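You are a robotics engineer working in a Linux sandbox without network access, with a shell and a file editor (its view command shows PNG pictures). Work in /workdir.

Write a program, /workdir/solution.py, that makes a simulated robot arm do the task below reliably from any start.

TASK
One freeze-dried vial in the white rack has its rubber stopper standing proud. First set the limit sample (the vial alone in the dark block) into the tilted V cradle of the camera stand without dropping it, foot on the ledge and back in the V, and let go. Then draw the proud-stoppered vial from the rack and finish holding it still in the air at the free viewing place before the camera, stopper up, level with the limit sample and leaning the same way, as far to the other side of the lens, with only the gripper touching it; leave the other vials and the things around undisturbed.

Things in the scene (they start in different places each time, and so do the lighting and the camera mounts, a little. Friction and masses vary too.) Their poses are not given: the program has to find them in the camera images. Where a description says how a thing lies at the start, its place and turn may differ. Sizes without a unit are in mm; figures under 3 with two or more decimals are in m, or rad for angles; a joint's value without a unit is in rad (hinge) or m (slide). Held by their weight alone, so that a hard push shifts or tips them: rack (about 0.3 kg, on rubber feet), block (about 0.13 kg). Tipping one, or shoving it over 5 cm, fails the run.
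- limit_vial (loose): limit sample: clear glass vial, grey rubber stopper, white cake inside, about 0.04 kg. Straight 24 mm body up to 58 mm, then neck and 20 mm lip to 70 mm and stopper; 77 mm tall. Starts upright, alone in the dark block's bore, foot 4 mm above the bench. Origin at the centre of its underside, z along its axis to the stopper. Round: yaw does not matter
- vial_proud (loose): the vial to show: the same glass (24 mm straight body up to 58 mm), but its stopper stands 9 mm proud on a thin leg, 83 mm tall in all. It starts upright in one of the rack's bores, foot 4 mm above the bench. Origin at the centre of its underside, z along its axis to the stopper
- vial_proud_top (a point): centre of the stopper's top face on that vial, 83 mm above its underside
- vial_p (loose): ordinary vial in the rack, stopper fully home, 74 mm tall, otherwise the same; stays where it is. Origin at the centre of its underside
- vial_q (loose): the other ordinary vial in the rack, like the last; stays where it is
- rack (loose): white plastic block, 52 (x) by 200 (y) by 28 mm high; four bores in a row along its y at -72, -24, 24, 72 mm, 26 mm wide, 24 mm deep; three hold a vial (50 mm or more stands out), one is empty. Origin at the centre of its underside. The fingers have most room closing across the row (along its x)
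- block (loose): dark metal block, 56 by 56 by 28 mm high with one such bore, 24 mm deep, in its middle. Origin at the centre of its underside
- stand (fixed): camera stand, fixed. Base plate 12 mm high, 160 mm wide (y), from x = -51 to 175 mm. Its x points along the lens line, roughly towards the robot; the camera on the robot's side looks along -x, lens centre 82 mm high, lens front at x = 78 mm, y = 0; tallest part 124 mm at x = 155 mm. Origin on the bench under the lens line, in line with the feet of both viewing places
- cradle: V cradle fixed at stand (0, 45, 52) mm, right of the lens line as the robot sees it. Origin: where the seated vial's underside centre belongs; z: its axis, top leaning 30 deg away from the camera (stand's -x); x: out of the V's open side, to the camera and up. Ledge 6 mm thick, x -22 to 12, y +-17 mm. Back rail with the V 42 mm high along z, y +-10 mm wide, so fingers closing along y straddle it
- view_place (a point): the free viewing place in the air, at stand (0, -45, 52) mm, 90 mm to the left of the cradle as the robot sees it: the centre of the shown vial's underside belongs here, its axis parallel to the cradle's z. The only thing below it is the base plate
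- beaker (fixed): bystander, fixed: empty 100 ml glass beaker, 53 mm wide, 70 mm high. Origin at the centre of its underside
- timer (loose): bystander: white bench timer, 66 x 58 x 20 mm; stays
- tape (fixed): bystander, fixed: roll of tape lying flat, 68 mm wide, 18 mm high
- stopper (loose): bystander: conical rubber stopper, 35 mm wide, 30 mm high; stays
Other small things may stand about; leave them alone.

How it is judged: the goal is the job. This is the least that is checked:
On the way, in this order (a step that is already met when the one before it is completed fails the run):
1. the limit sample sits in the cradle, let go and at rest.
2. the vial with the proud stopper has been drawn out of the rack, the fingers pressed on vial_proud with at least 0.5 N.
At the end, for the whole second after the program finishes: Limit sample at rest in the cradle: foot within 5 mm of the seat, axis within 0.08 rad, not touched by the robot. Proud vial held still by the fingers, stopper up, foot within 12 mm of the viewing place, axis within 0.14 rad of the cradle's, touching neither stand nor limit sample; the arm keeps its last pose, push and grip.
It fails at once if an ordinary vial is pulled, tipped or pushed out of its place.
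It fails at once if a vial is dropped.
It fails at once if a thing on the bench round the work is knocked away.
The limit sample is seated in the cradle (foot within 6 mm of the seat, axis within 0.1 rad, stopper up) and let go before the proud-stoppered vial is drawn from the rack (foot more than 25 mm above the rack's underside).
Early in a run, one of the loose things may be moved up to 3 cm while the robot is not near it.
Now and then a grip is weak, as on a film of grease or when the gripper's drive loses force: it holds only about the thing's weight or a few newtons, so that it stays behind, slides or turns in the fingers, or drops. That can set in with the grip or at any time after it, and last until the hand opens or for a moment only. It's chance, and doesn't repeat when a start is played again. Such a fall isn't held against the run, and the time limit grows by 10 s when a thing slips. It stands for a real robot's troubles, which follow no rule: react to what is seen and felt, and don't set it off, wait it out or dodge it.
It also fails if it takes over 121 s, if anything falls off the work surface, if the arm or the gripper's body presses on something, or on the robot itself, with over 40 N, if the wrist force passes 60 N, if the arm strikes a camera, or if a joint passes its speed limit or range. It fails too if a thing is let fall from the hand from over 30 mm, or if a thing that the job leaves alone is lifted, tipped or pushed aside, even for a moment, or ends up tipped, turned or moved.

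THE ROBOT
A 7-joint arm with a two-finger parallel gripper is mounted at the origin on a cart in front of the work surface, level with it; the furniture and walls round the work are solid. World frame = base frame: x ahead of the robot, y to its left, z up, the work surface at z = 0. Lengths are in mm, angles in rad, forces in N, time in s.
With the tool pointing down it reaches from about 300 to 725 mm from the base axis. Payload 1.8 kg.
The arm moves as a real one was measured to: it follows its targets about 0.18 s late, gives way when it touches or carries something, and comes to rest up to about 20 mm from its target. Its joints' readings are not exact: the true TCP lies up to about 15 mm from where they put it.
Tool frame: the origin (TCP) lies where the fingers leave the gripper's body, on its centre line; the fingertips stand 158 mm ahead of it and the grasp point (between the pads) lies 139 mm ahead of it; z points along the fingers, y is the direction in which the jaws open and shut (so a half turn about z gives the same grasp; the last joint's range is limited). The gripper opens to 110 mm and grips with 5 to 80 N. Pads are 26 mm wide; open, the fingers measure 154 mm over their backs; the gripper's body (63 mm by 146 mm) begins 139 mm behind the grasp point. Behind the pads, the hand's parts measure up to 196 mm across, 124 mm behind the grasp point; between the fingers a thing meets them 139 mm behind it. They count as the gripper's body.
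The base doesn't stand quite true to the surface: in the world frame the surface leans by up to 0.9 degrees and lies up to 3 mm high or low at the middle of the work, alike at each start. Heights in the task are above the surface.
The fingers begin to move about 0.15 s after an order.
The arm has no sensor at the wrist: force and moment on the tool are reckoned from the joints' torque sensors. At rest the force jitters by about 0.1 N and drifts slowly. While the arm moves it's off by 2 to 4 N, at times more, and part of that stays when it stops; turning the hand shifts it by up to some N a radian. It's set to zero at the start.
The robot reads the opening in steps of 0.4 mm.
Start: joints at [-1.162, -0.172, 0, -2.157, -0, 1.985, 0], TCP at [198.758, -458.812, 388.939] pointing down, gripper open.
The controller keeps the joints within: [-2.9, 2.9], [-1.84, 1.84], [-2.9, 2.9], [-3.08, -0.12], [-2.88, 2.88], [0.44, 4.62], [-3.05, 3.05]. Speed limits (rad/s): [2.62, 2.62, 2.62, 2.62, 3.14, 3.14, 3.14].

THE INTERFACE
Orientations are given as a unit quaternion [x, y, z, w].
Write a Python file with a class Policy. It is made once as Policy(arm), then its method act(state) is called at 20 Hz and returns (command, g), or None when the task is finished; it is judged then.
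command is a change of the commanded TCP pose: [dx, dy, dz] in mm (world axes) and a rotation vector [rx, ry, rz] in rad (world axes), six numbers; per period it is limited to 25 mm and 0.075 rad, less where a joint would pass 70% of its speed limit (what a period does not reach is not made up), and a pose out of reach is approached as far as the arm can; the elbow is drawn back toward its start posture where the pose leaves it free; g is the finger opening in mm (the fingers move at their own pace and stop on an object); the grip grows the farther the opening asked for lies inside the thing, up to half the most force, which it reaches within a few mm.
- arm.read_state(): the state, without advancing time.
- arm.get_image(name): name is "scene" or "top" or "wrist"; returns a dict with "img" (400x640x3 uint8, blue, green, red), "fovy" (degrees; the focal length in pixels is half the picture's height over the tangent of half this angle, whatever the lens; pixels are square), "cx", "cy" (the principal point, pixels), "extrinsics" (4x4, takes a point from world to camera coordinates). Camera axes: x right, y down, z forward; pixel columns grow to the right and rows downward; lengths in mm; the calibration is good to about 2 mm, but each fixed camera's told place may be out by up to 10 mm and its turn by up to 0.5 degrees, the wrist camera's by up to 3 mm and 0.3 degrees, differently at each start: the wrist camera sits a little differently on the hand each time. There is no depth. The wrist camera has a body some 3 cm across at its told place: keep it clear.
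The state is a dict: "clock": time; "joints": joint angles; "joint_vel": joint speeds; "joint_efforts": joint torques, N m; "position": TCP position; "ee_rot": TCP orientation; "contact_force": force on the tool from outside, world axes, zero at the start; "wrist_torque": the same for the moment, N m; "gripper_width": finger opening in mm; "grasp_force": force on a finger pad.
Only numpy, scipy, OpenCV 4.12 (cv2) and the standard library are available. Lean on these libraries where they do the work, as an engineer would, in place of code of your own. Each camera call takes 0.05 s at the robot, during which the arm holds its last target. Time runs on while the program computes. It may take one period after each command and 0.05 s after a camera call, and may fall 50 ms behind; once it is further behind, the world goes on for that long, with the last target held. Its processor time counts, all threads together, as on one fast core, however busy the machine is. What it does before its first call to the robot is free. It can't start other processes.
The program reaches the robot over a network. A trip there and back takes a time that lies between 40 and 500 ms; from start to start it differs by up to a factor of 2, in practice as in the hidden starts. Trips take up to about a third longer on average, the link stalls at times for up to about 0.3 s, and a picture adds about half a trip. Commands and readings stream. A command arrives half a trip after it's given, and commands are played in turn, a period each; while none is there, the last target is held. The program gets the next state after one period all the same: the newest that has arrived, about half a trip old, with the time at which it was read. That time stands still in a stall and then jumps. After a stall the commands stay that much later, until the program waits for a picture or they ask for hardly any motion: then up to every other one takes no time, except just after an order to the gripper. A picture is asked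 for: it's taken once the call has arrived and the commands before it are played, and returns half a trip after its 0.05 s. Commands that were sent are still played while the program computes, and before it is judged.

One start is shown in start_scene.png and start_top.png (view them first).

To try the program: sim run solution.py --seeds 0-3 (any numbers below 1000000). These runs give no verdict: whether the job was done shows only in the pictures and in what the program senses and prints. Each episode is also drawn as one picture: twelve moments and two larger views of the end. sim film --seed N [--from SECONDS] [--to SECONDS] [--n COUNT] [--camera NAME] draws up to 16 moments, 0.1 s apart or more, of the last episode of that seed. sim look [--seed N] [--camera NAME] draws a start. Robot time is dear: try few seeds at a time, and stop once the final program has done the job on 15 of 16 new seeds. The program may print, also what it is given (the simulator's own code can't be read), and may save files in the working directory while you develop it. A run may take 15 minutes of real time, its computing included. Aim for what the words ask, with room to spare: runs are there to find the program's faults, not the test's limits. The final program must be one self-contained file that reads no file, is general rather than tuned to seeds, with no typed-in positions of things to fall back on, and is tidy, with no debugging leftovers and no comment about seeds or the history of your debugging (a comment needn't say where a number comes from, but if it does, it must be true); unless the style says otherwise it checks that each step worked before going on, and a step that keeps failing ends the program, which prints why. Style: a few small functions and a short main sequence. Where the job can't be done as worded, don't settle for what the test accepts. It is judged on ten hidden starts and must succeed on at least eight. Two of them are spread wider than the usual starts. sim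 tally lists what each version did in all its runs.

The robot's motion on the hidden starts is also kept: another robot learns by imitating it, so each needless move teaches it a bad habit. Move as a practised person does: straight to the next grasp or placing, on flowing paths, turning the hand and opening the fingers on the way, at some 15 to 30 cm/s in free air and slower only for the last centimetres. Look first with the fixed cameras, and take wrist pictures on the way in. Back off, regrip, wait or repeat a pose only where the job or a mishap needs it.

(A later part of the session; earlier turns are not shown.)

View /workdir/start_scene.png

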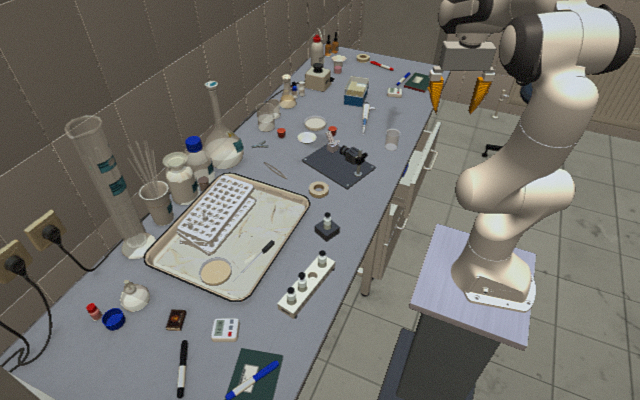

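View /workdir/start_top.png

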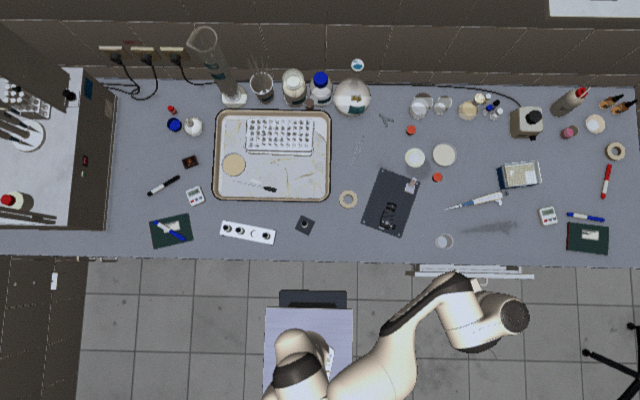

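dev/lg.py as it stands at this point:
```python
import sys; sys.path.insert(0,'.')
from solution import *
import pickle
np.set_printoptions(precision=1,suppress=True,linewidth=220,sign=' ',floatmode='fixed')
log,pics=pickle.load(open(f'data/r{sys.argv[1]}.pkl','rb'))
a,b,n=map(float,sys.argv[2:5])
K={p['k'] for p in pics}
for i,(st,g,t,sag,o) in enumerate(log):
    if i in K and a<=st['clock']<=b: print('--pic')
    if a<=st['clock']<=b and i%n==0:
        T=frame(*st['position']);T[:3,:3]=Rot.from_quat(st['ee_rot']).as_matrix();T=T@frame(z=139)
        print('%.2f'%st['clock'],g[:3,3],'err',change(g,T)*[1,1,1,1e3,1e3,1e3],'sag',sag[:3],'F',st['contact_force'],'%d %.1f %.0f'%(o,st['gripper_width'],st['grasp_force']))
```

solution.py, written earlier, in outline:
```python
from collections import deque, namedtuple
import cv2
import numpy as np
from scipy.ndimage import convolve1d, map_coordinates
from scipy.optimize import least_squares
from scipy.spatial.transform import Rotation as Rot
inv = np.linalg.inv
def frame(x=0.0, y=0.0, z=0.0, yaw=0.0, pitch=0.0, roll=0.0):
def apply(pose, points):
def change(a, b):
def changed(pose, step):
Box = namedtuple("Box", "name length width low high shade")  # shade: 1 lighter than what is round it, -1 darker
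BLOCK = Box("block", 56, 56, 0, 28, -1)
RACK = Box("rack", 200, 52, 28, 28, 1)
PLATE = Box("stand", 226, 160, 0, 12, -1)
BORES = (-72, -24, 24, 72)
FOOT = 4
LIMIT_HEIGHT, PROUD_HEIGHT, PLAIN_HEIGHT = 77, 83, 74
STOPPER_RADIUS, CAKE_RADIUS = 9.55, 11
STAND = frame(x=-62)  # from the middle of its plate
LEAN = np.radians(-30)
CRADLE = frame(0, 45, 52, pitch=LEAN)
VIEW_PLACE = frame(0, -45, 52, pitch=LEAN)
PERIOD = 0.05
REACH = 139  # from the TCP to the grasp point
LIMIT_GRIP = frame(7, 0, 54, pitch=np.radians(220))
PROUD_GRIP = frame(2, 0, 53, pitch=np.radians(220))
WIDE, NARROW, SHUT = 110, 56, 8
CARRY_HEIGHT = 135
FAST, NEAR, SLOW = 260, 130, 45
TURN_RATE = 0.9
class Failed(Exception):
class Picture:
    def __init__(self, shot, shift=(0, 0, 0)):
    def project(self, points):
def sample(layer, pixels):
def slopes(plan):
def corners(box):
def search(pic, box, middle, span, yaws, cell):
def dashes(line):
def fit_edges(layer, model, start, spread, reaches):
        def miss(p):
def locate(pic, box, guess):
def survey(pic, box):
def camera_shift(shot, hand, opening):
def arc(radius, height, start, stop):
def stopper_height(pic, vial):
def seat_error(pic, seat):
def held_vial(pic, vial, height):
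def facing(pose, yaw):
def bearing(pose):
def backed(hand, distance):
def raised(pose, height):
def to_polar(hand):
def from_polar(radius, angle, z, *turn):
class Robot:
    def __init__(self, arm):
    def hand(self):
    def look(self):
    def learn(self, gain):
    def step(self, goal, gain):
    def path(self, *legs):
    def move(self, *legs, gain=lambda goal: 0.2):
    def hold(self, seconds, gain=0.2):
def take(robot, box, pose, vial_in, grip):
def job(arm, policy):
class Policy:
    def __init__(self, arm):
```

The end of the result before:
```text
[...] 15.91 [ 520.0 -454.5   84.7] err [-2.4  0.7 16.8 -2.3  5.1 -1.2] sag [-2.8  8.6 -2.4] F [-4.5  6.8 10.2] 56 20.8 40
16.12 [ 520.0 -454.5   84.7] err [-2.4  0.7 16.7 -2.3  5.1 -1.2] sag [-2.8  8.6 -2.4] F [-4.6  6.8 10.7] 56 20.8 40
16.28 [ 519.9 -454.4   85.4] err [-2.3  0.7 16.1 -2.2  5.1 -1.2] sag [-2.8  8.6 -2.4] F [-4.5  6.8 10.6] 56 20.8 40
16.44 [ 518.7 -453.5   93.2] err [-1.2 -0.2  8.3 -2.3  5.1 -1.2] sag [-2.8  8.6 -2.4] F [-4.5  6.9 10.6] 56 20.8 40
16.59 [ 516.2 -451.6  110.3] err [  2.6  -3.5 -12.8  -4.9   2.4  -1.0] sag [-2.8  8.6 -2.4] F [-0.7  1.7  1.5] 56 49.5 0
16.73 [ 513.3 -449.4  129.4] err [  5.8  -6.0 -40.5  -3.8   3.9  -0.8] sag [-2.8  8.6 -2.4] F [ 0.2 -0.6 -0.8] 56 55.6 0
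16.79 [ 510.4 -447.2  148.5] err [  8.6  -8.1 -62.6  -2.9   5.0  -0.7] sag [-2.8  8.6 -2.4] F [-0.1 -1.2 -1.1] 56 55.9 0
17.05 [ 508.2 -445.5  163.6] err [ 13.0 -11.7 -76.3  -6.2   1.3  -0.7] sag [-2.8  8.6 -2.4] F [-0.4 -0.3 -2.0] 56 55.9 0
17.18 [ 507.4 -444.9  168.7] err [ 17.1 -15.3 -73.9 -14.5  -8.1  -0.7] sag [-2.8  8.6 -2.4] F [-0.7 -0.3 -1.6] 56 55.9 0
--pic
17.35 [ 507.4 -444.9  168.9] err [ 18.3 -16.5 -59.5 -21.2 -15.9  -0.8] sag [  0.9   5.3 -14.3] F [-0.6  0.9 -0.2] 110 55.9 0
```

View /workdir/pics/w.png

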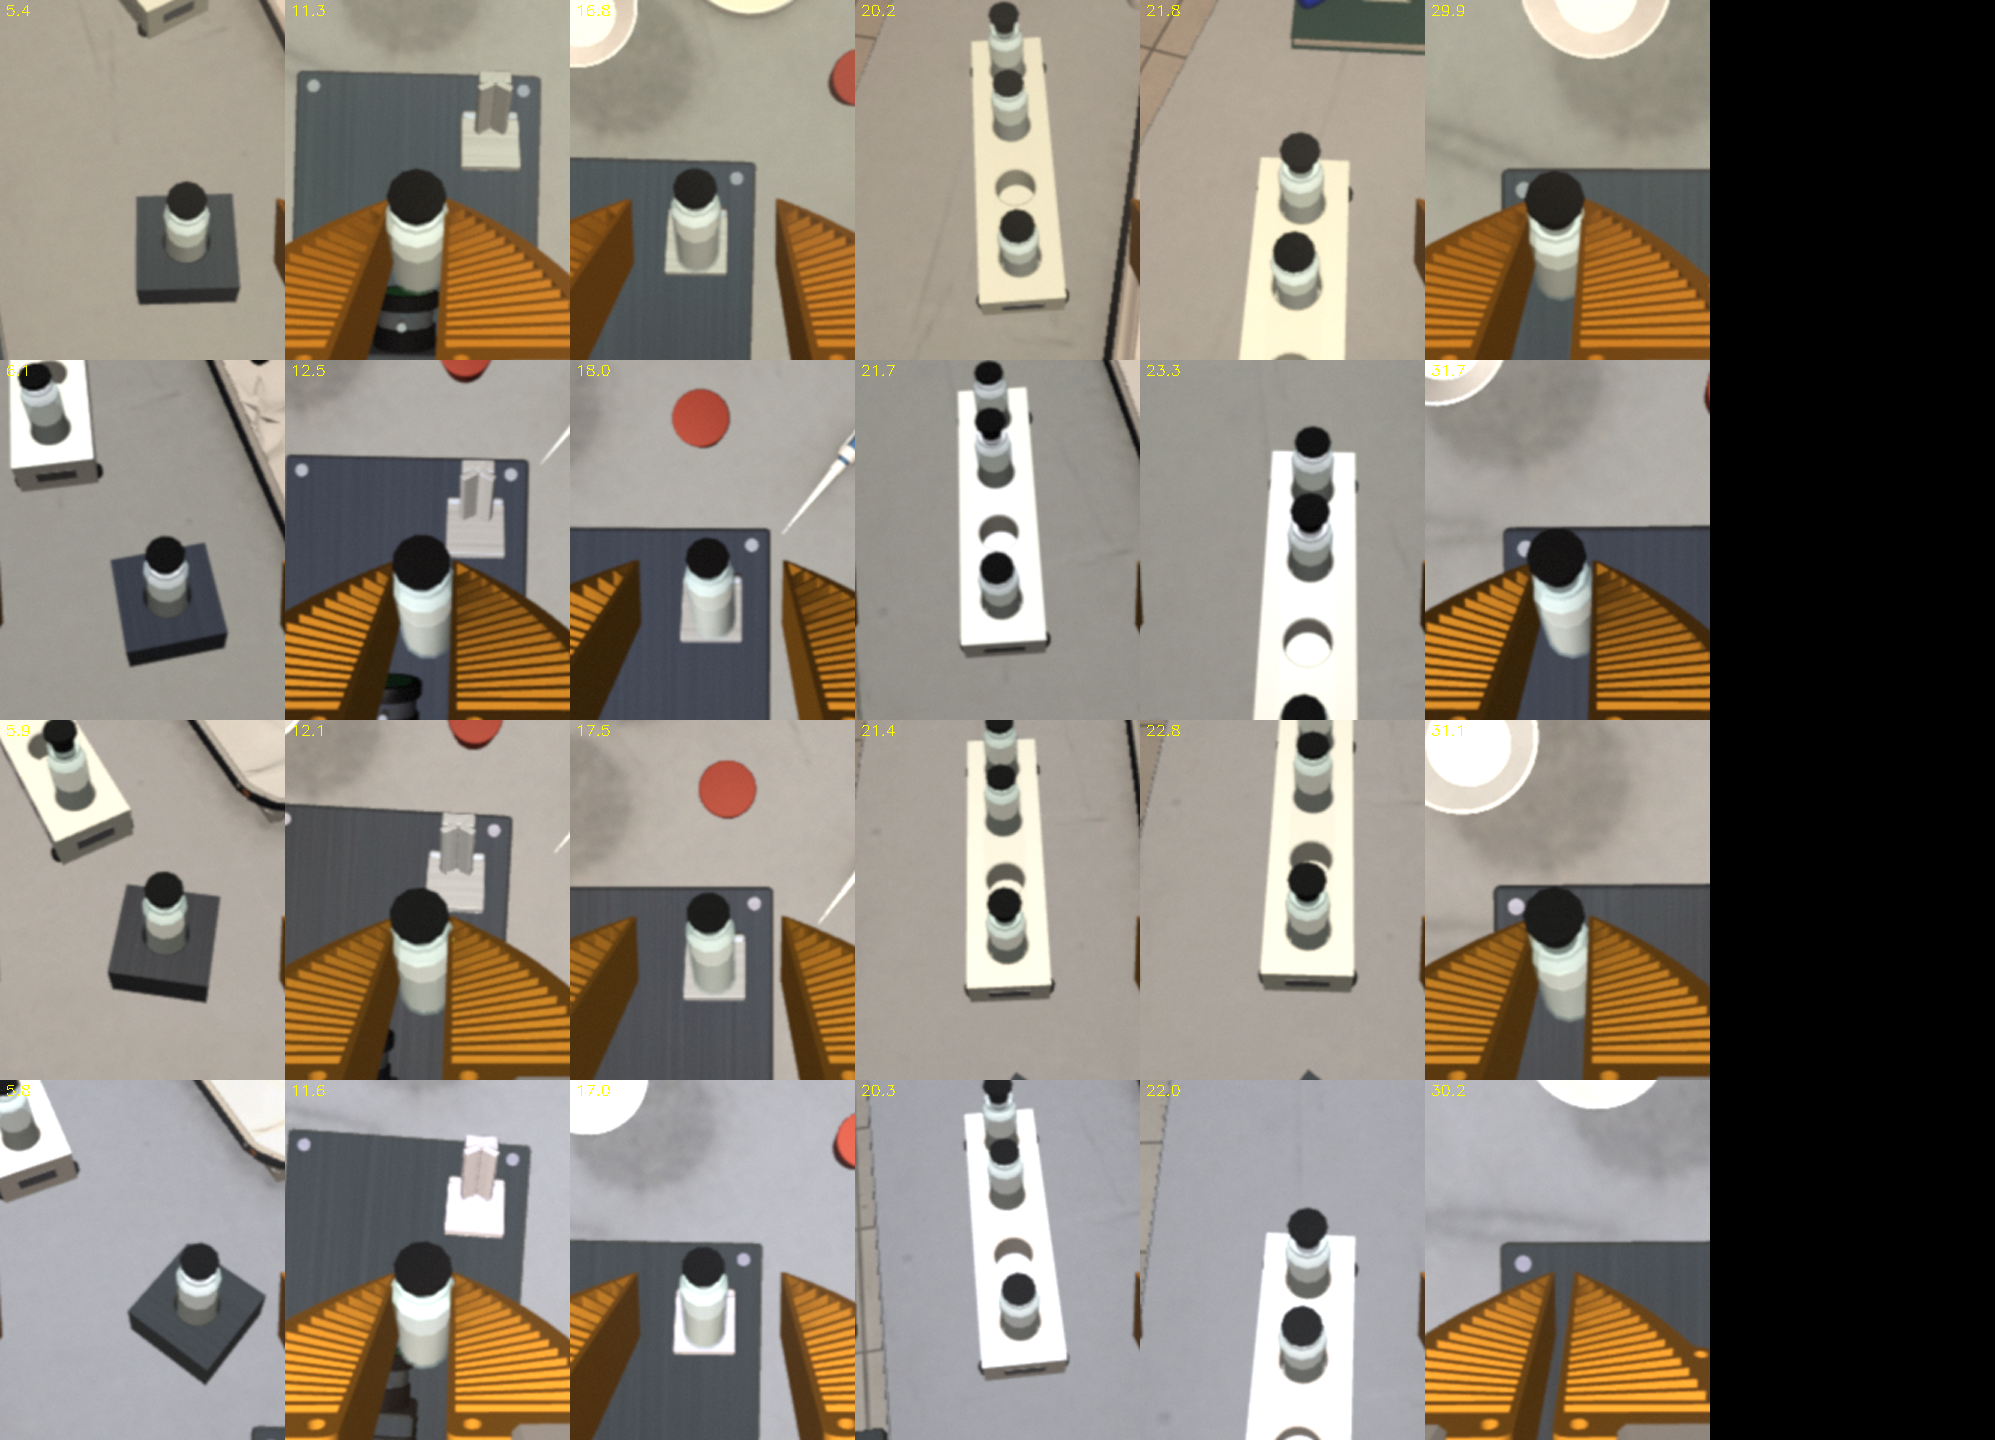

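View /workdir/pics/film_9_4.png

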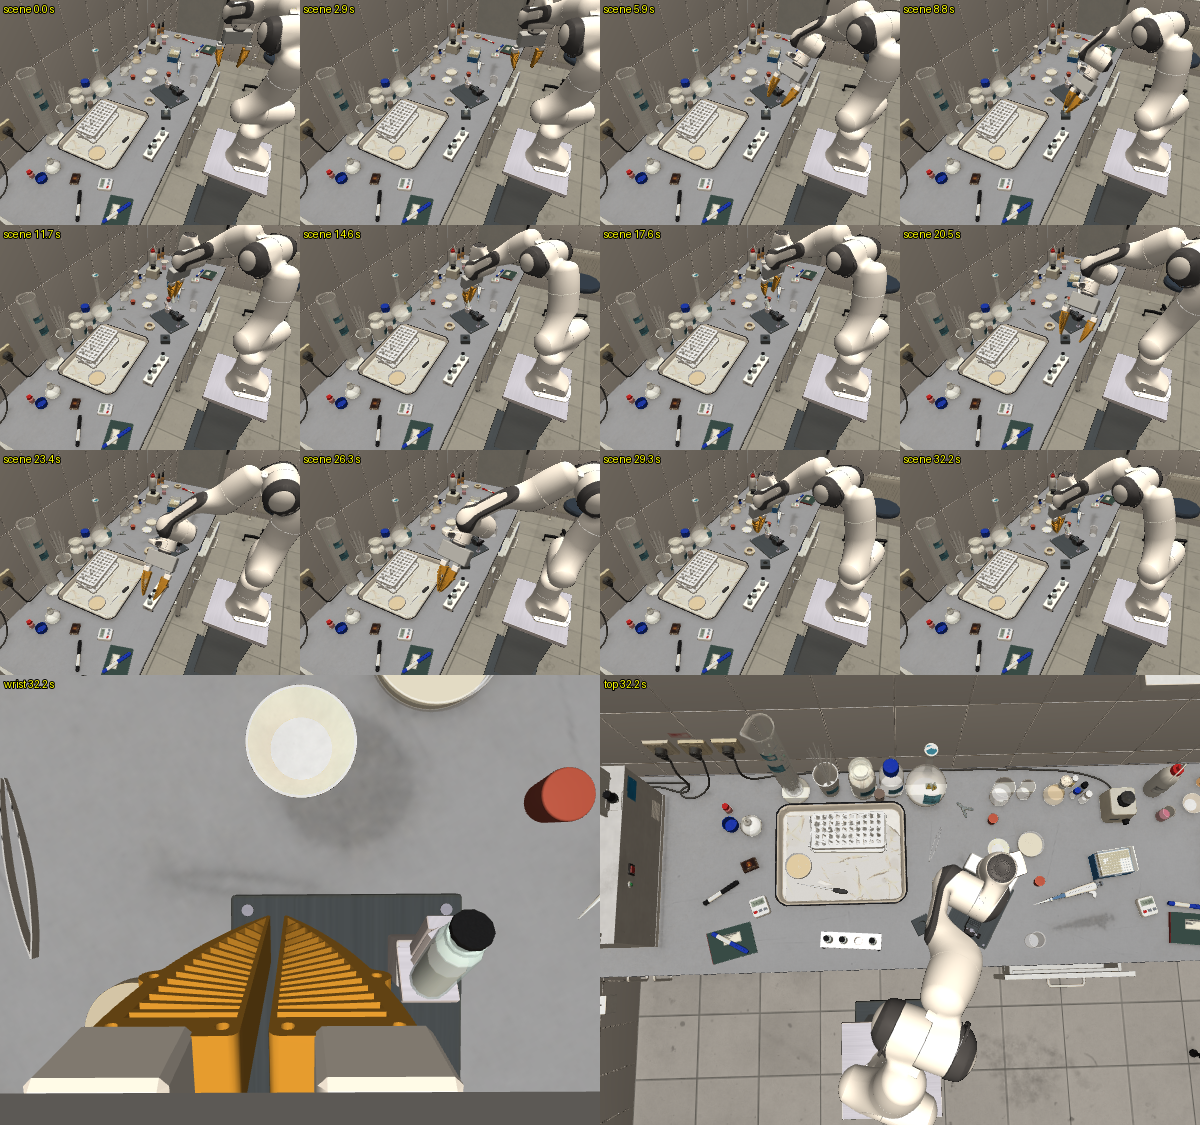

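```bash
cd /workdir; python3 dev/lg.py 002090 23 26.5 2; python3 dev/lg.py 011707 24 27.5 2; cat > dev/aud.py <<'E'
import sys; sys.path.insert(0,'.')
from solution import *
import pickle
np.set_printoptions(precision=1,suppress=True,linewidth=200)
for tag in sys.argv[1:]:
    log,pics=pickle.load(open(f'data/r{tag}.pkl','rb'));t=[Picture(p) for p in pics if p['name']=='top']
    o=[]
    for b in(BLOCK,RACK):
        r=survey(t[0],b);P=[]
        for pic in(t[0],t[-1]):
            ring=corners(b)[cv2.convexHull(np.float32(pic.project(apply(frame(*r),corners(b)))),returnPoints=False)[:,0]][::b.shade];ol=dashes([*ring,ring[0]])
            p,s=fit_edges(pic.grey,lambda p:pic.project(apply(frame(*p),ol)),r,[10,10,.01,.1],(4,2,2));P.append(p)
        o.append('%s moved %s (%.1f)'%(b.name,((P[1]-P[0])*[1,1,1,57])[[0,1,3]],s))
    seq=[];
    for st,g,t_,sag,op in log:
        k=(op<20,round(st['gripper_width']),round(st['grasp_force']/5)*5)
        if not seq or seq[-1][0]!=k: seq.append([k,st['clock'],0])
        seq[-1][2]+=1
    print(tag,*o,' | ',' '.join('%.1f:w%d/f%d'%(c,k[1],k[2]) for k,c,n in seq if k[0] and k[1]<30 and n>1))
E
python3 dev/aud.py 979751 035884 011707 002090
```

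```text
23.04 [ 425.5  208.0   85.1] err [ -3.1 -62.3  37.0   6.5  -8.8  -1.5] sag [-2.2  1.2  1.7] F [ 8.8  2.1  1.8] 56 55.9 0
23.12 [ 425.9  213.1   79.1] err [ -3.1 -57.7  40.9   4.9  -8.1  -0.2] sag [-2.2  1.3  2.0] F [ 6.6  2.5  0.2] 56 55.9 0
23.23 [ 426.1  216.5   75.0] err [ -2.6 -48.7  41.8   3.8  -7.9   0.3] sag [-2.3  1.4  2.3] F [ 8.6  1.2  2.0] 56 55.9 0
23.36 [ 426.3  219.4   71.5] err [ -2.2 -35.1  39.4   2.5  -8.2   0.3] sag [-2.3  1.6  2.6] F [ 7.8  1.3  0.3] 56 55.9 0
23.45 [ 426.5  222.3   68.1] err [ -2.5 -28.2  37.0   1.0  -5.2  -3.2] sag [-2.4  1.8  2.9] F [ 9.1  2.0  1.3] 56 55.9 0
23.55 [ 426.7  225.2   64.6] err [ -3.7 -22.4  32.2  -1.5   2.8 -10.0] sag [-2.7  2.1  3.2] F [ 10.0   2.5   0.2] 56 55.9 0
23.65 [ 426.9  227.8   61.4] err [ -5.8 -18.8  26.5  -4.3  12.2 -15.6] sag [-3.6  2.3  3.4] F [ 7.8  1.9 -1.2] 56 55.9 0
23.74 [ 427.0  229.7   59.2] err [ -7.9 -16.8  21.3  -6.1  18.2 -16.9] sag [-5.1  2.2  3.3] F [ 7.5  1.0  0.7] 56 55.9 0
23.82 [ 427.0  230.5   58.3] err [ -9.2 -15.5  17.0  -6.9  21.9 -17.4] sag [-6.8  1.6  2.9] F [ 8.4  1.3  0.4] 56 55.9 0
23.90 [ 427.0  230.7   58.1] err [ -9.4 -14.1  13.7  -6.8  23.5 -18.1] sag [-8.3  0.9  2.7] F [ 7.8  2.6  1.1] 56 55.9 0
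24.03 [ 427.0  230.7   58.1] err [ -8.5 -11.3   9.4  -5.5  23.1 -18.9] sag [-8.3  0.9  2.7] F [ 7.6  1.7  0.7] 8 55.9 0
24.07 [ 427.0  230.7   58.1] err [ -8.1 -10.3   8.2  -5.0  22.3 -18.6] sag [-8.3  0.9  2.7] F [ 7.2  1.4  0.5] 8 55.9 0
24.25 [ 427.0  230.7   58.1] err [ -6.3  -5.9   3.5  -3.0  17.1 -14.0] sag [-8.3  0.9  2.7] F [ 7.9  1.5  1.1] 8 55.9 0
24.34 [ 427.0  230.7   58.1] err [ -5.1  -3.9   1.4  -2.0  14.1 -10.4] sag [-8.3  0.9  2.7] F [ 7.2  2.3 -0.8] 8 55.9 0
24.38 [ 427.0  230.7   58.1] err [-4.7 -3.3  0.8 -1.7 13.1 -9.2] sag [-8.3  0.9  2.7] F [ 7.0  3.2 -0.2] 8 55.9 0
24.52 [ 427.0  230.7   58.1] err [-2.4 -1.5 -0.6 -0.6  9.6 -5.2] sag [-8.3  0.9  2.7] F [ 7.9  2.3 -0.8] 8 54.4 0
24.66 [ 427.0  230.7   58.1] err [-1.3 -0.8 -0.7 -0.3  8.6 -4.3] sag [-8.3  0.9  2.7] F [ 8.8  2.6 -0.3] 8 15.9 3
24.75 [ 427.0  230.7   58.2] err [-1.3 -0.6 -0.8 -0.5  8.3 -3.8] sag [-8.7  0.6  2.4] F [ 8.5  2.5 -0.1] 8 9.8 34
24.83 [ 427.0  230.7   59.2] err [-1.3 -0.2 -1.8 -0.3  8.1 -3.6] sag [-9.0  0.6  2.3] F [ 8.7  2.1  2.8] 8 8.7 10
24.93 [ 427.0  230.7   62.7] err [ 0.7  0.8 -3.8  1.9  5.1 -5.2] sag [-8.6  0.9  2.6] F [ 7.6  3.3  3.0] 8 8.3 3
25.06 [ 427.0  230.7   68.7] err [ 2.3  2.0 -8.5  2.8  2.0 -4.2] sag [-7.7  1.5  3.3] F [ 6.9  2.5  1.3] 8 7.9 1
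25.15 [ 427.0  230.7   76.5] err [  2.3   1.9 -16.4   2.7   2.1  -4.2] sag [-7.1  2.0  3.8] F [ 7.4  2.6  1.1] 8 7.9 1
25.19 [ 427.0  230.7   89.0] err [  2.3   1.9 -28.9   2.6   2.1  -4.3] sag [-6.9  2.2  3.9] F [ 7.4  2.6  1.2] 8 7.9 1
25.28 [ 427.0  230.7  108.6] err [  2.3   1.8 -48.5   2.5   1.6  -4.0] sag [-6.7  2.3  4.1] F [ 7.0  2.5  1.2] 8 7.9 1
25.45 [ 427.1  230.6  133.1] err [  2.3   1.8 -73.1   2.4   1.2  -3.1] sag [-6.6  2.3  3.9] F [ 6.8  2.2  1.2] 8 7.9 1
25.52 [ 429.0  229.1  156.3] err [  0.8   3.3 -96.0   4.9   0.4   6.4] sag [-6.5  2.3  3.3] F [ 7.2  2.0  0.5] 8 7.9 1
25.61 [ 436.0  223.4  171.5] err [  -5.5    8.7 -110.3   14.3   -2.8   42.5] sag [-6.0  2.4  2.6] F [ 7.7  2.3 -0.7] 8 7.9 0
25.69 [ 448.9  212.2  177.2] err [ -17.3   18.8 -114.1   28.7  -11.2  115.0] sag [-5.4  2.4  2.2] F [ 9.2  3.1 -0.4] 8 7.9 0
25.84 [ 464.6  197.5  177.9] err [ -29.9   29.9 -104.8   36.0  -20.3  203.7] sag [-4.7  2.0  2.1] F [ 9.4  1.9 -0.3] 8 7.9 0
25.92 [ 480.4  181.2  177.8] err [-44.4  45.5 -93.7  54.2 -24.6 293.1] sag [-4.3  1.8  2.0] F [ 8.0  2.5 -1.2] 8 7.9 0
25.98 [ 495.5  164.1  177.7] err [-58.3  63.0 -79.7  75.0 -31.6 381.7] sag [-4.1  1.7  2.0] F [ 8.1  2.7 -1.5] 8 7.9 0
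26.14 [ 510.1  146.0  177.7] err [-66.1  80.5 -39.0  91.4 -49.1 449.4] sag [-3.7  1.6  2.0] F [ 9.5  2.6  0.7] 8 7.9 0
26.24 [ 524.0  126.9  177.6] err [-72.3  95.2 -16.6 102.5 -69.2 496.0] sag [-3.2  1.5  1.8] F [ 8.3  2.2  1.0] 8 7.9 0
26.33 [ 537.2  107.0  177.5] err [-78.3 109.4  -2.5 117.9 -83.1 533.1] sag [-3.0  1.5  1.6] F [ 5.4  3.0  0.7] 8 7.9 0
26.43 [ 549.6   86.2  177.4] err [-79.6 119.4   3.6 121.9 -97.8 554.4] sag [-2.9  1.6  1.7] F [ 7.6  1.9  0.8] 8 7.9 0
26.49 [ 561.2   64.5  177.3] err [ -81.9  130.7    3.9  123.0 -111.6  587.5] sag [-2.9  1.7  1.7] F [ 6.7  2.0  0.4] 8 7.9 0
24.02 [440.3  -5.0  60.3] err [  3.9 -34.5  42.7  -0.8  -4.0  -0.7] sag [-3.0  0.3  1.3] F [-2.5 -2.9 -1.0] 56 55.9 0
24.09 [440.2  -2.2  57.0] err [  3.4 -29.8  39.4  -1.3  -4.2   0.5] sag [-2.9  0.5  1.7] F [-2.1 -1.9 -2.7] 56 55.9 0
24.23 [ 440.1    0.0   54.4] err [  1.8 -19.8  29.7  -0.8  -2.3   3.3] sag [-2.9  1.0  2.1] F [-4.2 -1.9 -1.6] 56 55.9 0
24.32 [ 440.0    1.1   53.0] err [  0.9 -15.6  24.4  -0.4  -1.3   3.8] sag [-3.2  1.5  2.5] F [-3.1 -0.9 -1.7] 56 55.9 0
24.43 [ 440.0    1.4   52.7] err [ -0.0 -12.0  19.0   0.1  -0.3   3.7] sag [-3.6  1.9  2.6] F [-2.5 -2.1 -2.3] 56 55.9 0
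24.53 [ 440.0    1.4   52.7] err [-0.6 -9.8 15.5  0.5 -0.2  2.8] sag [-3.9  2.0  2.6] F [-2.1 -3.6 -2.3] 8 55.9 0
24.62 [ 440.0    1.4   52.7] err [-0.8 -8.1 13.1  0.6 -0.5  2.0] sag [-3.9  2.0  2.6] F [-2.1 -2.9 -1.9] 8 55.9 0
24.73 [ 440.0    1.4   52.7] err [-1.0 -5.7 10.0  0.5 -1.0  1.1] sag [-3.9  2.0  2.6] F [-3.3 -3.1 -2.4] 8 55.9 0
24.82 [ 440.0    1.4   52.7] err [-1.2 -3.5  7.2  0.5 -1.0  0.9] sag [-3.9  2.0  2.6] F [-2.7 -2.4 -3.1] 8 55.9 0
24.92 [ 440.0    1.4   52.7] err [-1.4 -1.6  4.4  0.8 -0.2  1.1] sag [-3.9  2.0  2.6] F [-3.4 -1.9 -2.6] 8 55.9 0
25.02 [ 440.0    1.4   52.7] err [-1.4 -0.7  2.2  1.3  0.6  0.9] sag [-3.9  2.0  2.6] F [-3.0 -0.8 -2.6] 8 55.9 0
25.12 [ 440.0    1.4   52.7] err [-1.4 -0.6  1.2  1.5  0.7  0.3] sag [-3.9  2.0  2.6] F [-3.2 -0.8 -2.0] 8 55.9 0
25.22 [ 440.0    1.4   52.7] err [-1.4 -0.7  1.1  1.5  0.7  0.0] sag [-3.9  2.0  2.6] F [-3.0 -0.8 -1.8] 8 33.3 0
25.32 [ 440.0    1.4   52.7] err [-0.4 -0.8  1.0  1.3 -1.4 -2.1] sag [-4.0  1.7  3.0] F [-2.8 -1.3 -1.7] 8 19.3 40
25.43 [ 440.0    1.4   53.8] err [-0.4 -0.8 -0.1  1.4 -1.4 -2.1] sag [-4.1  1.6  3.2] F [-2.9 -1.2 -1.7] 8 19.3 40
25.52 [ 440.0    1.4   57.3] err [-0.4 -0.8 -3.6  1.4 -1.4 -2.1] sag [-4.2  1.4  3.4] F [-2.9 -1.2 -1.7] 8 19.3 40
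25.62 [ 440.0    1.4   63.2] err [-0.4 -0.8 -9.5  1.4 -1.4 -2.1] sag [-4.2  1.4  3.5] F [-2.9 -1.2 -1.8] 8 19.3 40
25.72 [ 440.0    1.4   71.1] err [ -0.4  -0.8 -17.3   1.4  -1.4  -2.1] sag [-4.2  1.3  3.6] F [-2.9 -1.3 -1.6] 8 19.3 40
25.82 [ 440.0    1.4   83.5] err [ -0.4  -0.7 -29.8   1.4  -1.4  -1.9] sag [-4.3  1.3  3.6] F [-2.8 -1.3 -1.7] 8 19.3 40
25.91 [ 440.0    1.4  103.1] err [ -0.4  -0.6 -49.4   1.3  -1.4  -1.7] sag [-4.3  1.3  3.6] F [-2.9 -1.8 -1.4] 8 19.3 40
26.01 [ 440.1    1.4  127.7] err [ -0.5  -0.4 -74.0   1.5  -1.4  -0.9] sag [-4.3  1.3  3.7] F [-2.7 -1.8 -1.8] 8 19.3 40
26.11 [ 441.2    0.4  150.9] err [ -1.6   0.6 -97.1   3.7  -1.4   8.8] sag [-4.4  1.3  3.7] F [-2.8 -1.8 -1.8] 8 19.3 40
26.19 [445.6  -3.4 166.1] err [  -5.9    4.4 -112.2   12.0   -2.0   45.7] sag [-4.4  1.2  3.2] F [-2.8 -1.5 -3.1] 8 19.3 40
26.33 [453.7 -10.7 172.1] err [ -12.3   11.4 -115.1   24.4   -9.2  116.2] sag [-4.0  1.0  2.6] F [-4.6 -1.3 -4.8] 8 19.3 40
26.38 [463.7 -20.2 172.9] err [ -21.5   21.0 -113.4   43.4  -15.5  203.8] sag [-3.5  1.0  2.3] F [-3.9 -3.1 -4.6] 8 19.3 40
26.48 [473.8 -30.4 173.1] err [ -30.9   32.1 -103.9   65.2  -24.4  295.7] sag [-3.2  1.0  2.2] F [-3.1 -1.7 -6.6] 8 19.3 40
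26.62 [483.7 -41.0 173.2] err [-38.2  43.3 -76.0  90.3 -33.7 384.1] sag [-3.0  1.1  2.2] F [-2.2 -2.0 -3.7] 8 19.3 40
26.72 [493.3 -52.1 173.3] err [-43.5  53.7 -51.6 107.7 -46.7 463.9] sag [-2.7  1.1  2.2] F [-2.7 -3.9 -3.2] 8 19.3 40
26.81 [502.7 -63.5 173.4] err [-47.0  62.1 -29.2 114.3 -62.1 526.1] sag [-2.3  1.1  2.1] F [-1.6 -3.5 -1.5] 8 19.3 40
26.89 [511.8 -75.4 173.5] err [-50.5  68.8 -14.2 115.1 -74.4 575.1] sag [-1.9  1.0  1.9] F [-2.5 -2.9 -1.0] 8 19.3 40
26.96 [520.6 -87.6 173.6] err [-56.0  76.7  -5.6 123.6 -81.6 626.0] sag [-1.8  1.0  1.8] F [-1.7 -1.1 -1.4] 8 19.3 40
27.08 [ 529.1 -100.3  173.8] err [-55.9  76.8  -0.3 115.0 -83.2 623.7] sag [-1.7  1.0  1.8] F [-3.7 -2.4 -1.5] 8 19.3 40
27.18 [ 537.3 -113.3  173.9] err [-55.3  78.8  -2.4 108.3 -90.2 627.8] sag [-1.7  1.0  1.8] F [-2.9 -3.2 -3.5] 8 19.3 40
27.32 [ 545.2 -126.8  174.0] err [-50.9  76.0  -7.1  93.8 -91.5 592.6] sag [-1.7  1.0  1.8] F [-3.5 -2.0 -3.6] 8 19.3 40
27.41 [ 552.8 -140.6  174.1] err [-51.3  80.0  -8.9  89.6 -99.3 607.8] sag [-1.7  1.0  1.7] F [-3.9 -1.6 -3.2] 8 19.3 40
27.48 [ 560.0 -154.7  174.2] err [ -52.7   86.3   -9.5   87.2 -110.1  637.2] sag [-1.7  1.0  1.6] F [-3.5 -0.9 -4.1] 8 19.3 40
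979751 block moved [ 4.3 -2.1  1. ] (1.0) rack moved [ 0.6  0.4 -0.2] (1.0)  |  7.8:w21/f40 24.1:w21/f40 24.4:w23/f0 25.1:w19/f40
035884 block moved [ 4.7 -3.2  0.8] (1.0) rack moved [ 2.5  0.5 -0.4] (1.0)  |  8.5:w21/f40 25.8:w21/f40
011707 block moved [ 2.8 -3.4  0.6] (1.0) rack moved [1.3 0.1 0.6] (1.0)  |  8.3:w21/f40 8.6:w23/f5 9.4:w19/f40 25.3:w19/f40
002090 block moved [ 4.8 -4.  -0.1] (0.7) rack moved [-0.   0.   0.1] (1.0)  |  8.1:w21/f40 25.0:w8/f0
```

```bash
cd /workdir; python3 dev/lg.py 979751 23.9 25.6 1 | cut -c1-75,110-;echo; python3 dev/lg.py 011707 8.2 9.8 1| cut -c1-75,110-; sim film --seed 1 --from 24 --to 25.6 --n 12 --camera wrist
```

```text
23.93 [ 444.4  298.1   58.2] err [-1.8 -2.8  2.3 -3.9 10.9 -8.1] sag [-5.1 .9 0
23.98 [ 444.4  298.1   58.2] err [-1.8 -2.9  2.1 -3.8 10.4 -7.7] sag [-5.1 .1 0
24.05 [ 444.4  298.1   58.2] err [-1.6 -3.2  1.9 -3.8  9.6 -7.9] sag [-5.1 .8 2
24.12 [ 444.4  298.1   58.2] err [-0.9 -3.6  1.7 -4.1  7.9 -9.0] sag [-5.2 .2 40
24.17 [ 444.4  298.1   58.3] err [-0.8 -3.6  1.6 -4.1  8.0 -9.5] sag [-5.4 .2 40
24.21 [ 444.4  298.1   58.6] err [-0.9 -3.4  1.3 -4.1  8.1 -9.7] sag [-5.5 .2 40
24.26 [ 444.4  298.1   59.4] err [ -0.5  -3.2   0.5  -3.9   7.3 -10.6] sag ] 8 20.4 16
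24.30 [ 444.4  298.1   60.8] err [ -0.4  -3.3  -0.9  -4.0   6.8 -10.7] sag ] 8 22.7 4
24.35 [ 444.4  298.1   62.9] err [ -0.3  -3.5  -3.2  -4.5   6.6 -10.5] sag ] 8 23.4 1
24.40 [ 444.4  298.1   65.6] err [ -0.3  -3.7  -6.1  -5.0   6.4 -10.4] sag ] 8 23.4 1
24.47 [ 444.4  298.1   68.8] err [ -0.3  -3.9  -9.4  -5.4   6.2 -10.3] sag ] 8 23.4 1
24.52 [ 444.4  298.1   72.4] err [ -0.2  -3.9 -13.1  -5.7   6.1 -10.3] sag ] 8 23.4 1
24.57 [ 444.4  298.1   76.6] err [ -0.2  -3.9 -17.5  -5.9   6.0 -10.3] sag ] 8 23.4 1
24.62 [ 444.4  298.1   82.0] err [ -0.2  -3.9 -23.0  -5.9   5.6 -10.0] sag ] 8 23.4 1
24.62 [ 444.4  298.1   89.1] err [ -0.2  -3.9 -30.0  -5.8   5.5  -9.9] sag ] 8 23.4 1
24.68 [ 444.4  298.1   98.0] err [ -0.3  -3.7 -39.0  -5.5   4.7  -9.0] sag ] 8 23.4 1
24.75 [ 444.4  298.1  108.7] err [ -0.4  -3.3 -49.7  -5.0   3.4  -7.3] sag ] 8 23.4 1
24.80 [ 444.4  298.1  120.7] err [ -0.6  -3.0 -61.7  -5.0   2.8  -6.1] sag ] 8 23.4 1
24.87 [ 444.5  298.0  133.3] err [ -0.8  -2.6 -74.4  -5.1   2.4  -4.6] sag ] 8 23.4 1
24.92 [ 445.0  297.6  145.5] err [ -1.1  -1.9 -86.5  -4.7   2.0  -1.7] sag ] 8 23.4 1
24.96 [ 446.5  296.3  156.4] err [ -2.3  -0.4 -97.2  -3.1   1.6   5.6] sag ] 8 23.4 1
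25.01 [ 449.3  293.6  165.3] err [  -4.6    2.6 -105.5    0.2    1.0   19.79  1.8] 8 23.4 1
25.05 [ 453.9  289.4  171.6] err [  -8.6    7.1 -111.1    5.4    0.3   41.95  1.4] 8 23.4 1
25.10 [ 460.1  283.5  175.5] err [ -13.7   13.3 -113.5   12.5   -1.8   72.15  1.3] 8 23.4 1
25.15 [ 467.5  276.1  177.3] err [ -20.3   21.0 -113.2   21.7   -4.0  109.55  0.6] 8 18.9 40
25.15 [ 475.7  267.7  177.9] err [ -28.5   29.4 -113.8   31.5   -2.6  149.95  0.6] 8 18.9 40
25.20 [ 484.0  258.7  178.0] err [ -36.4   39.0 -110.6   43.7   -4.6  194.21  1.5] 8 18.9 40
25.25 [ 492.2  249.3  177.9] err [ -44.4   48.7 -105.8   56.5   -5.9  238.47 -0.1] 8 18.9 40
25.37 [ 500.3  239.8  177.9] err [-51.7  58.4 -87.7  71.1  -4.3 283.4] sag ] 8 18.9 40
25.42 [ 508.2  230.0  177.8] err [-57.9  68.9 -76.0  84.8  -5.8 324.6] sag ] 8 18.9 40
25.47 [ 515.9  219.9  177.8] err [-63.1  79.6 -62.7  97.5  -9.2 364.2] sag ] 8 18.9 40
25.50 [ 523.4  209.6  177.7] err [-68.7  90.1 -53.5 108.4 -13.0 403.1] sag ] 8 18.9 40
25.55 [ 530.7  199.1  177.7] err [-72.5 100.1 -39.8 117.5 -19.2 436.3] sag ] 8 18.9 40

8.20 [ 442.8 -115.2   51.6] err [ 1.3  1.4 -1.4  1.9  2.2  1.1] sag [-3.2  1 0
8.28 [ 442.8 -115.2   51.6] err [ 1.3  1.0 -1.4  2.1  1.7  0.3] sag [-3.2  5 20
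8.33 [ 442.8 -115.2   51.6] err [ 1.2  0.7 -1.4  2.1  1.5 -0.3] sag [-3.0  8 40
8.39 [ 442.8 -115.2   51.6] err [ 1.2  0.6 -1.4  2.2  1.3 -0.7] sag [-2.8  8 40
8.44 [ 442.8 -115.2   51.9] err [ 1.1  0.4 -1.7  2.2  1.1 -1.0] sag [-2.6  8 40
8.48 [ 442.8 -115.2   52.7] err [ 1.2  0.4 -2.5  2.2  1.0 -1.2] sag [-2.5  8 40
8.53 [ 442.8 -115.2   54.1] err [ 1.2  0.4 -3.9  2.2  0.9 -1.4] sag [-2.4  8 16
8.58 [ 442.8 -115.2   56.2] err [ 1.2  0.4 -6.0  2.2  0.7 -1.5] sag [-2.3  7 4
8.61 [ 442.8 -115.2   58.9] err [ 1.3  0.4 -8.8  2.1  0.7 -1.5] sag [-2.2  1 3
8.61 [ 442.8 -115.2   62.1] err [  1.3   0.4 -11.9   2.1   0.7  -1.5] sag [ 8 23.1 3
8.66 [ 442.8 -115.2   65.7] err [  1.3   0.4 -15.5   2.2   0.5  -1.5] sag [ 8 23.1 3
8.71 [ 442.8 -115.2   70.0] err [  1.4   0.4 -19.7   2.2   0.4  -1.5] sag [ 8 23.1 3
8.85 [ 442.8 -115.2   75.4] err [  1.5   0.5 -25.1   2.5   0.0  -1.7] sag [ 8 23.1 3
8.88 [ 442.8 -115.2   82.4] err [  1.5   0.5 -32.1   2.6  -0.1  -1.7] sag [ 8 23.1 3
8.91 [ 442.8 -115.2   91.4] err [  1.5   0.5 -41.0   2.6  -0.1  -1.8] sag [ 8 23.1 3
8.96 [ 442.8 -115.2  102.0] err [  1.6   0.5 -51.7   2.8  -0.2  -1.9] sag [ 8 23.1 3
9.03 [ 442.8 -115.3  113.8] err [  1.5   0.5 -63.5   3.1  -0.5  -1.6] sag [ 8 23.1 3
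9.07 [ 443.1 -115.7  125.7] err [  1.3   0.8 -75.3   4.1  -1.0   1.1] sag [ 8 23.1 3
9.12 [ 443.8 -116.8  136.5] err [  0.6   1.9 -86.0   6.4  -2.3   8.7] sag [ 8 23.1 3
9.17 [ 445.1 -119.0  145.2] err [ -0.8   4.0 -94.7  10.5  -4.7  23.6] sag [ 8 23.1 3
9.22 [ 447.2 -122.3  151.5] err [  -2.8    7.2 -101.0   16.8   -8.6   46.9] -3.1] 8 23.1 3
9.27 [ 449.9 -126.8  155.6] err [  -5.4   11.6 -104.7   24.7  -14.5   78.4] -3.3] 8 23.1 3
9.32 [ 453.1 -132.4  157.8] err [  -8.1   16.8 -106.1   33.3  -22.7  116.2] -3.7] 8 23.1 3
9.37 [ 456.6 -138.5  158.9] err [ -11.0   22.4 -105.9   41.5  -32.8  158.4] -5.2] 8 19.3 40
9.44 [ 460.1 -145.0  159.7] err [ -13.5   27.6 -103.6   45.5  -45.5  204.9] -4.9] 8 19.3 40
9.49 [ 463.5 -151.6  160.3] err [ -16.3   33.1 -101.1   50.8  -55.5  250.2] -3.7] 8 19.3 40
9.54 [ 466.9 -158.3  161.0] err [-19.4  39.3 -97.2  58.3 -64.3 295.3] sag [ 8 19.3 40
9.59 [ 470.1 -165.0  161.6] err [-22.7  46.0 -91.4  67.6 -72.9 340.2] sag [ 8 19.3 40
9.64 [ 473.3 -171.9  162.3] err [-25.7  52.8 -83.7  76.8 -82.2 384.1] sag [ 8 19.3 40
9.68 [ 476.4 -178.9  163.0] err [-28.4  59.4 -75.9  85.3 -92.5 426.6] sag [ 8 19.3 40
9.73 [ 479.3 -185.9  163.6] err [ -30.5   65.7  -65.1   92.3 -103.7  466.1] -3.8] 8 19.3 40
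9.78 [ 482.2 -193.0  164.3] err [ -31.8   71.2  -53.5   96.5 -115.7  500.8] -4.5] 8 19.3 40
picture: /workdir/pics/part_0_1.png
```

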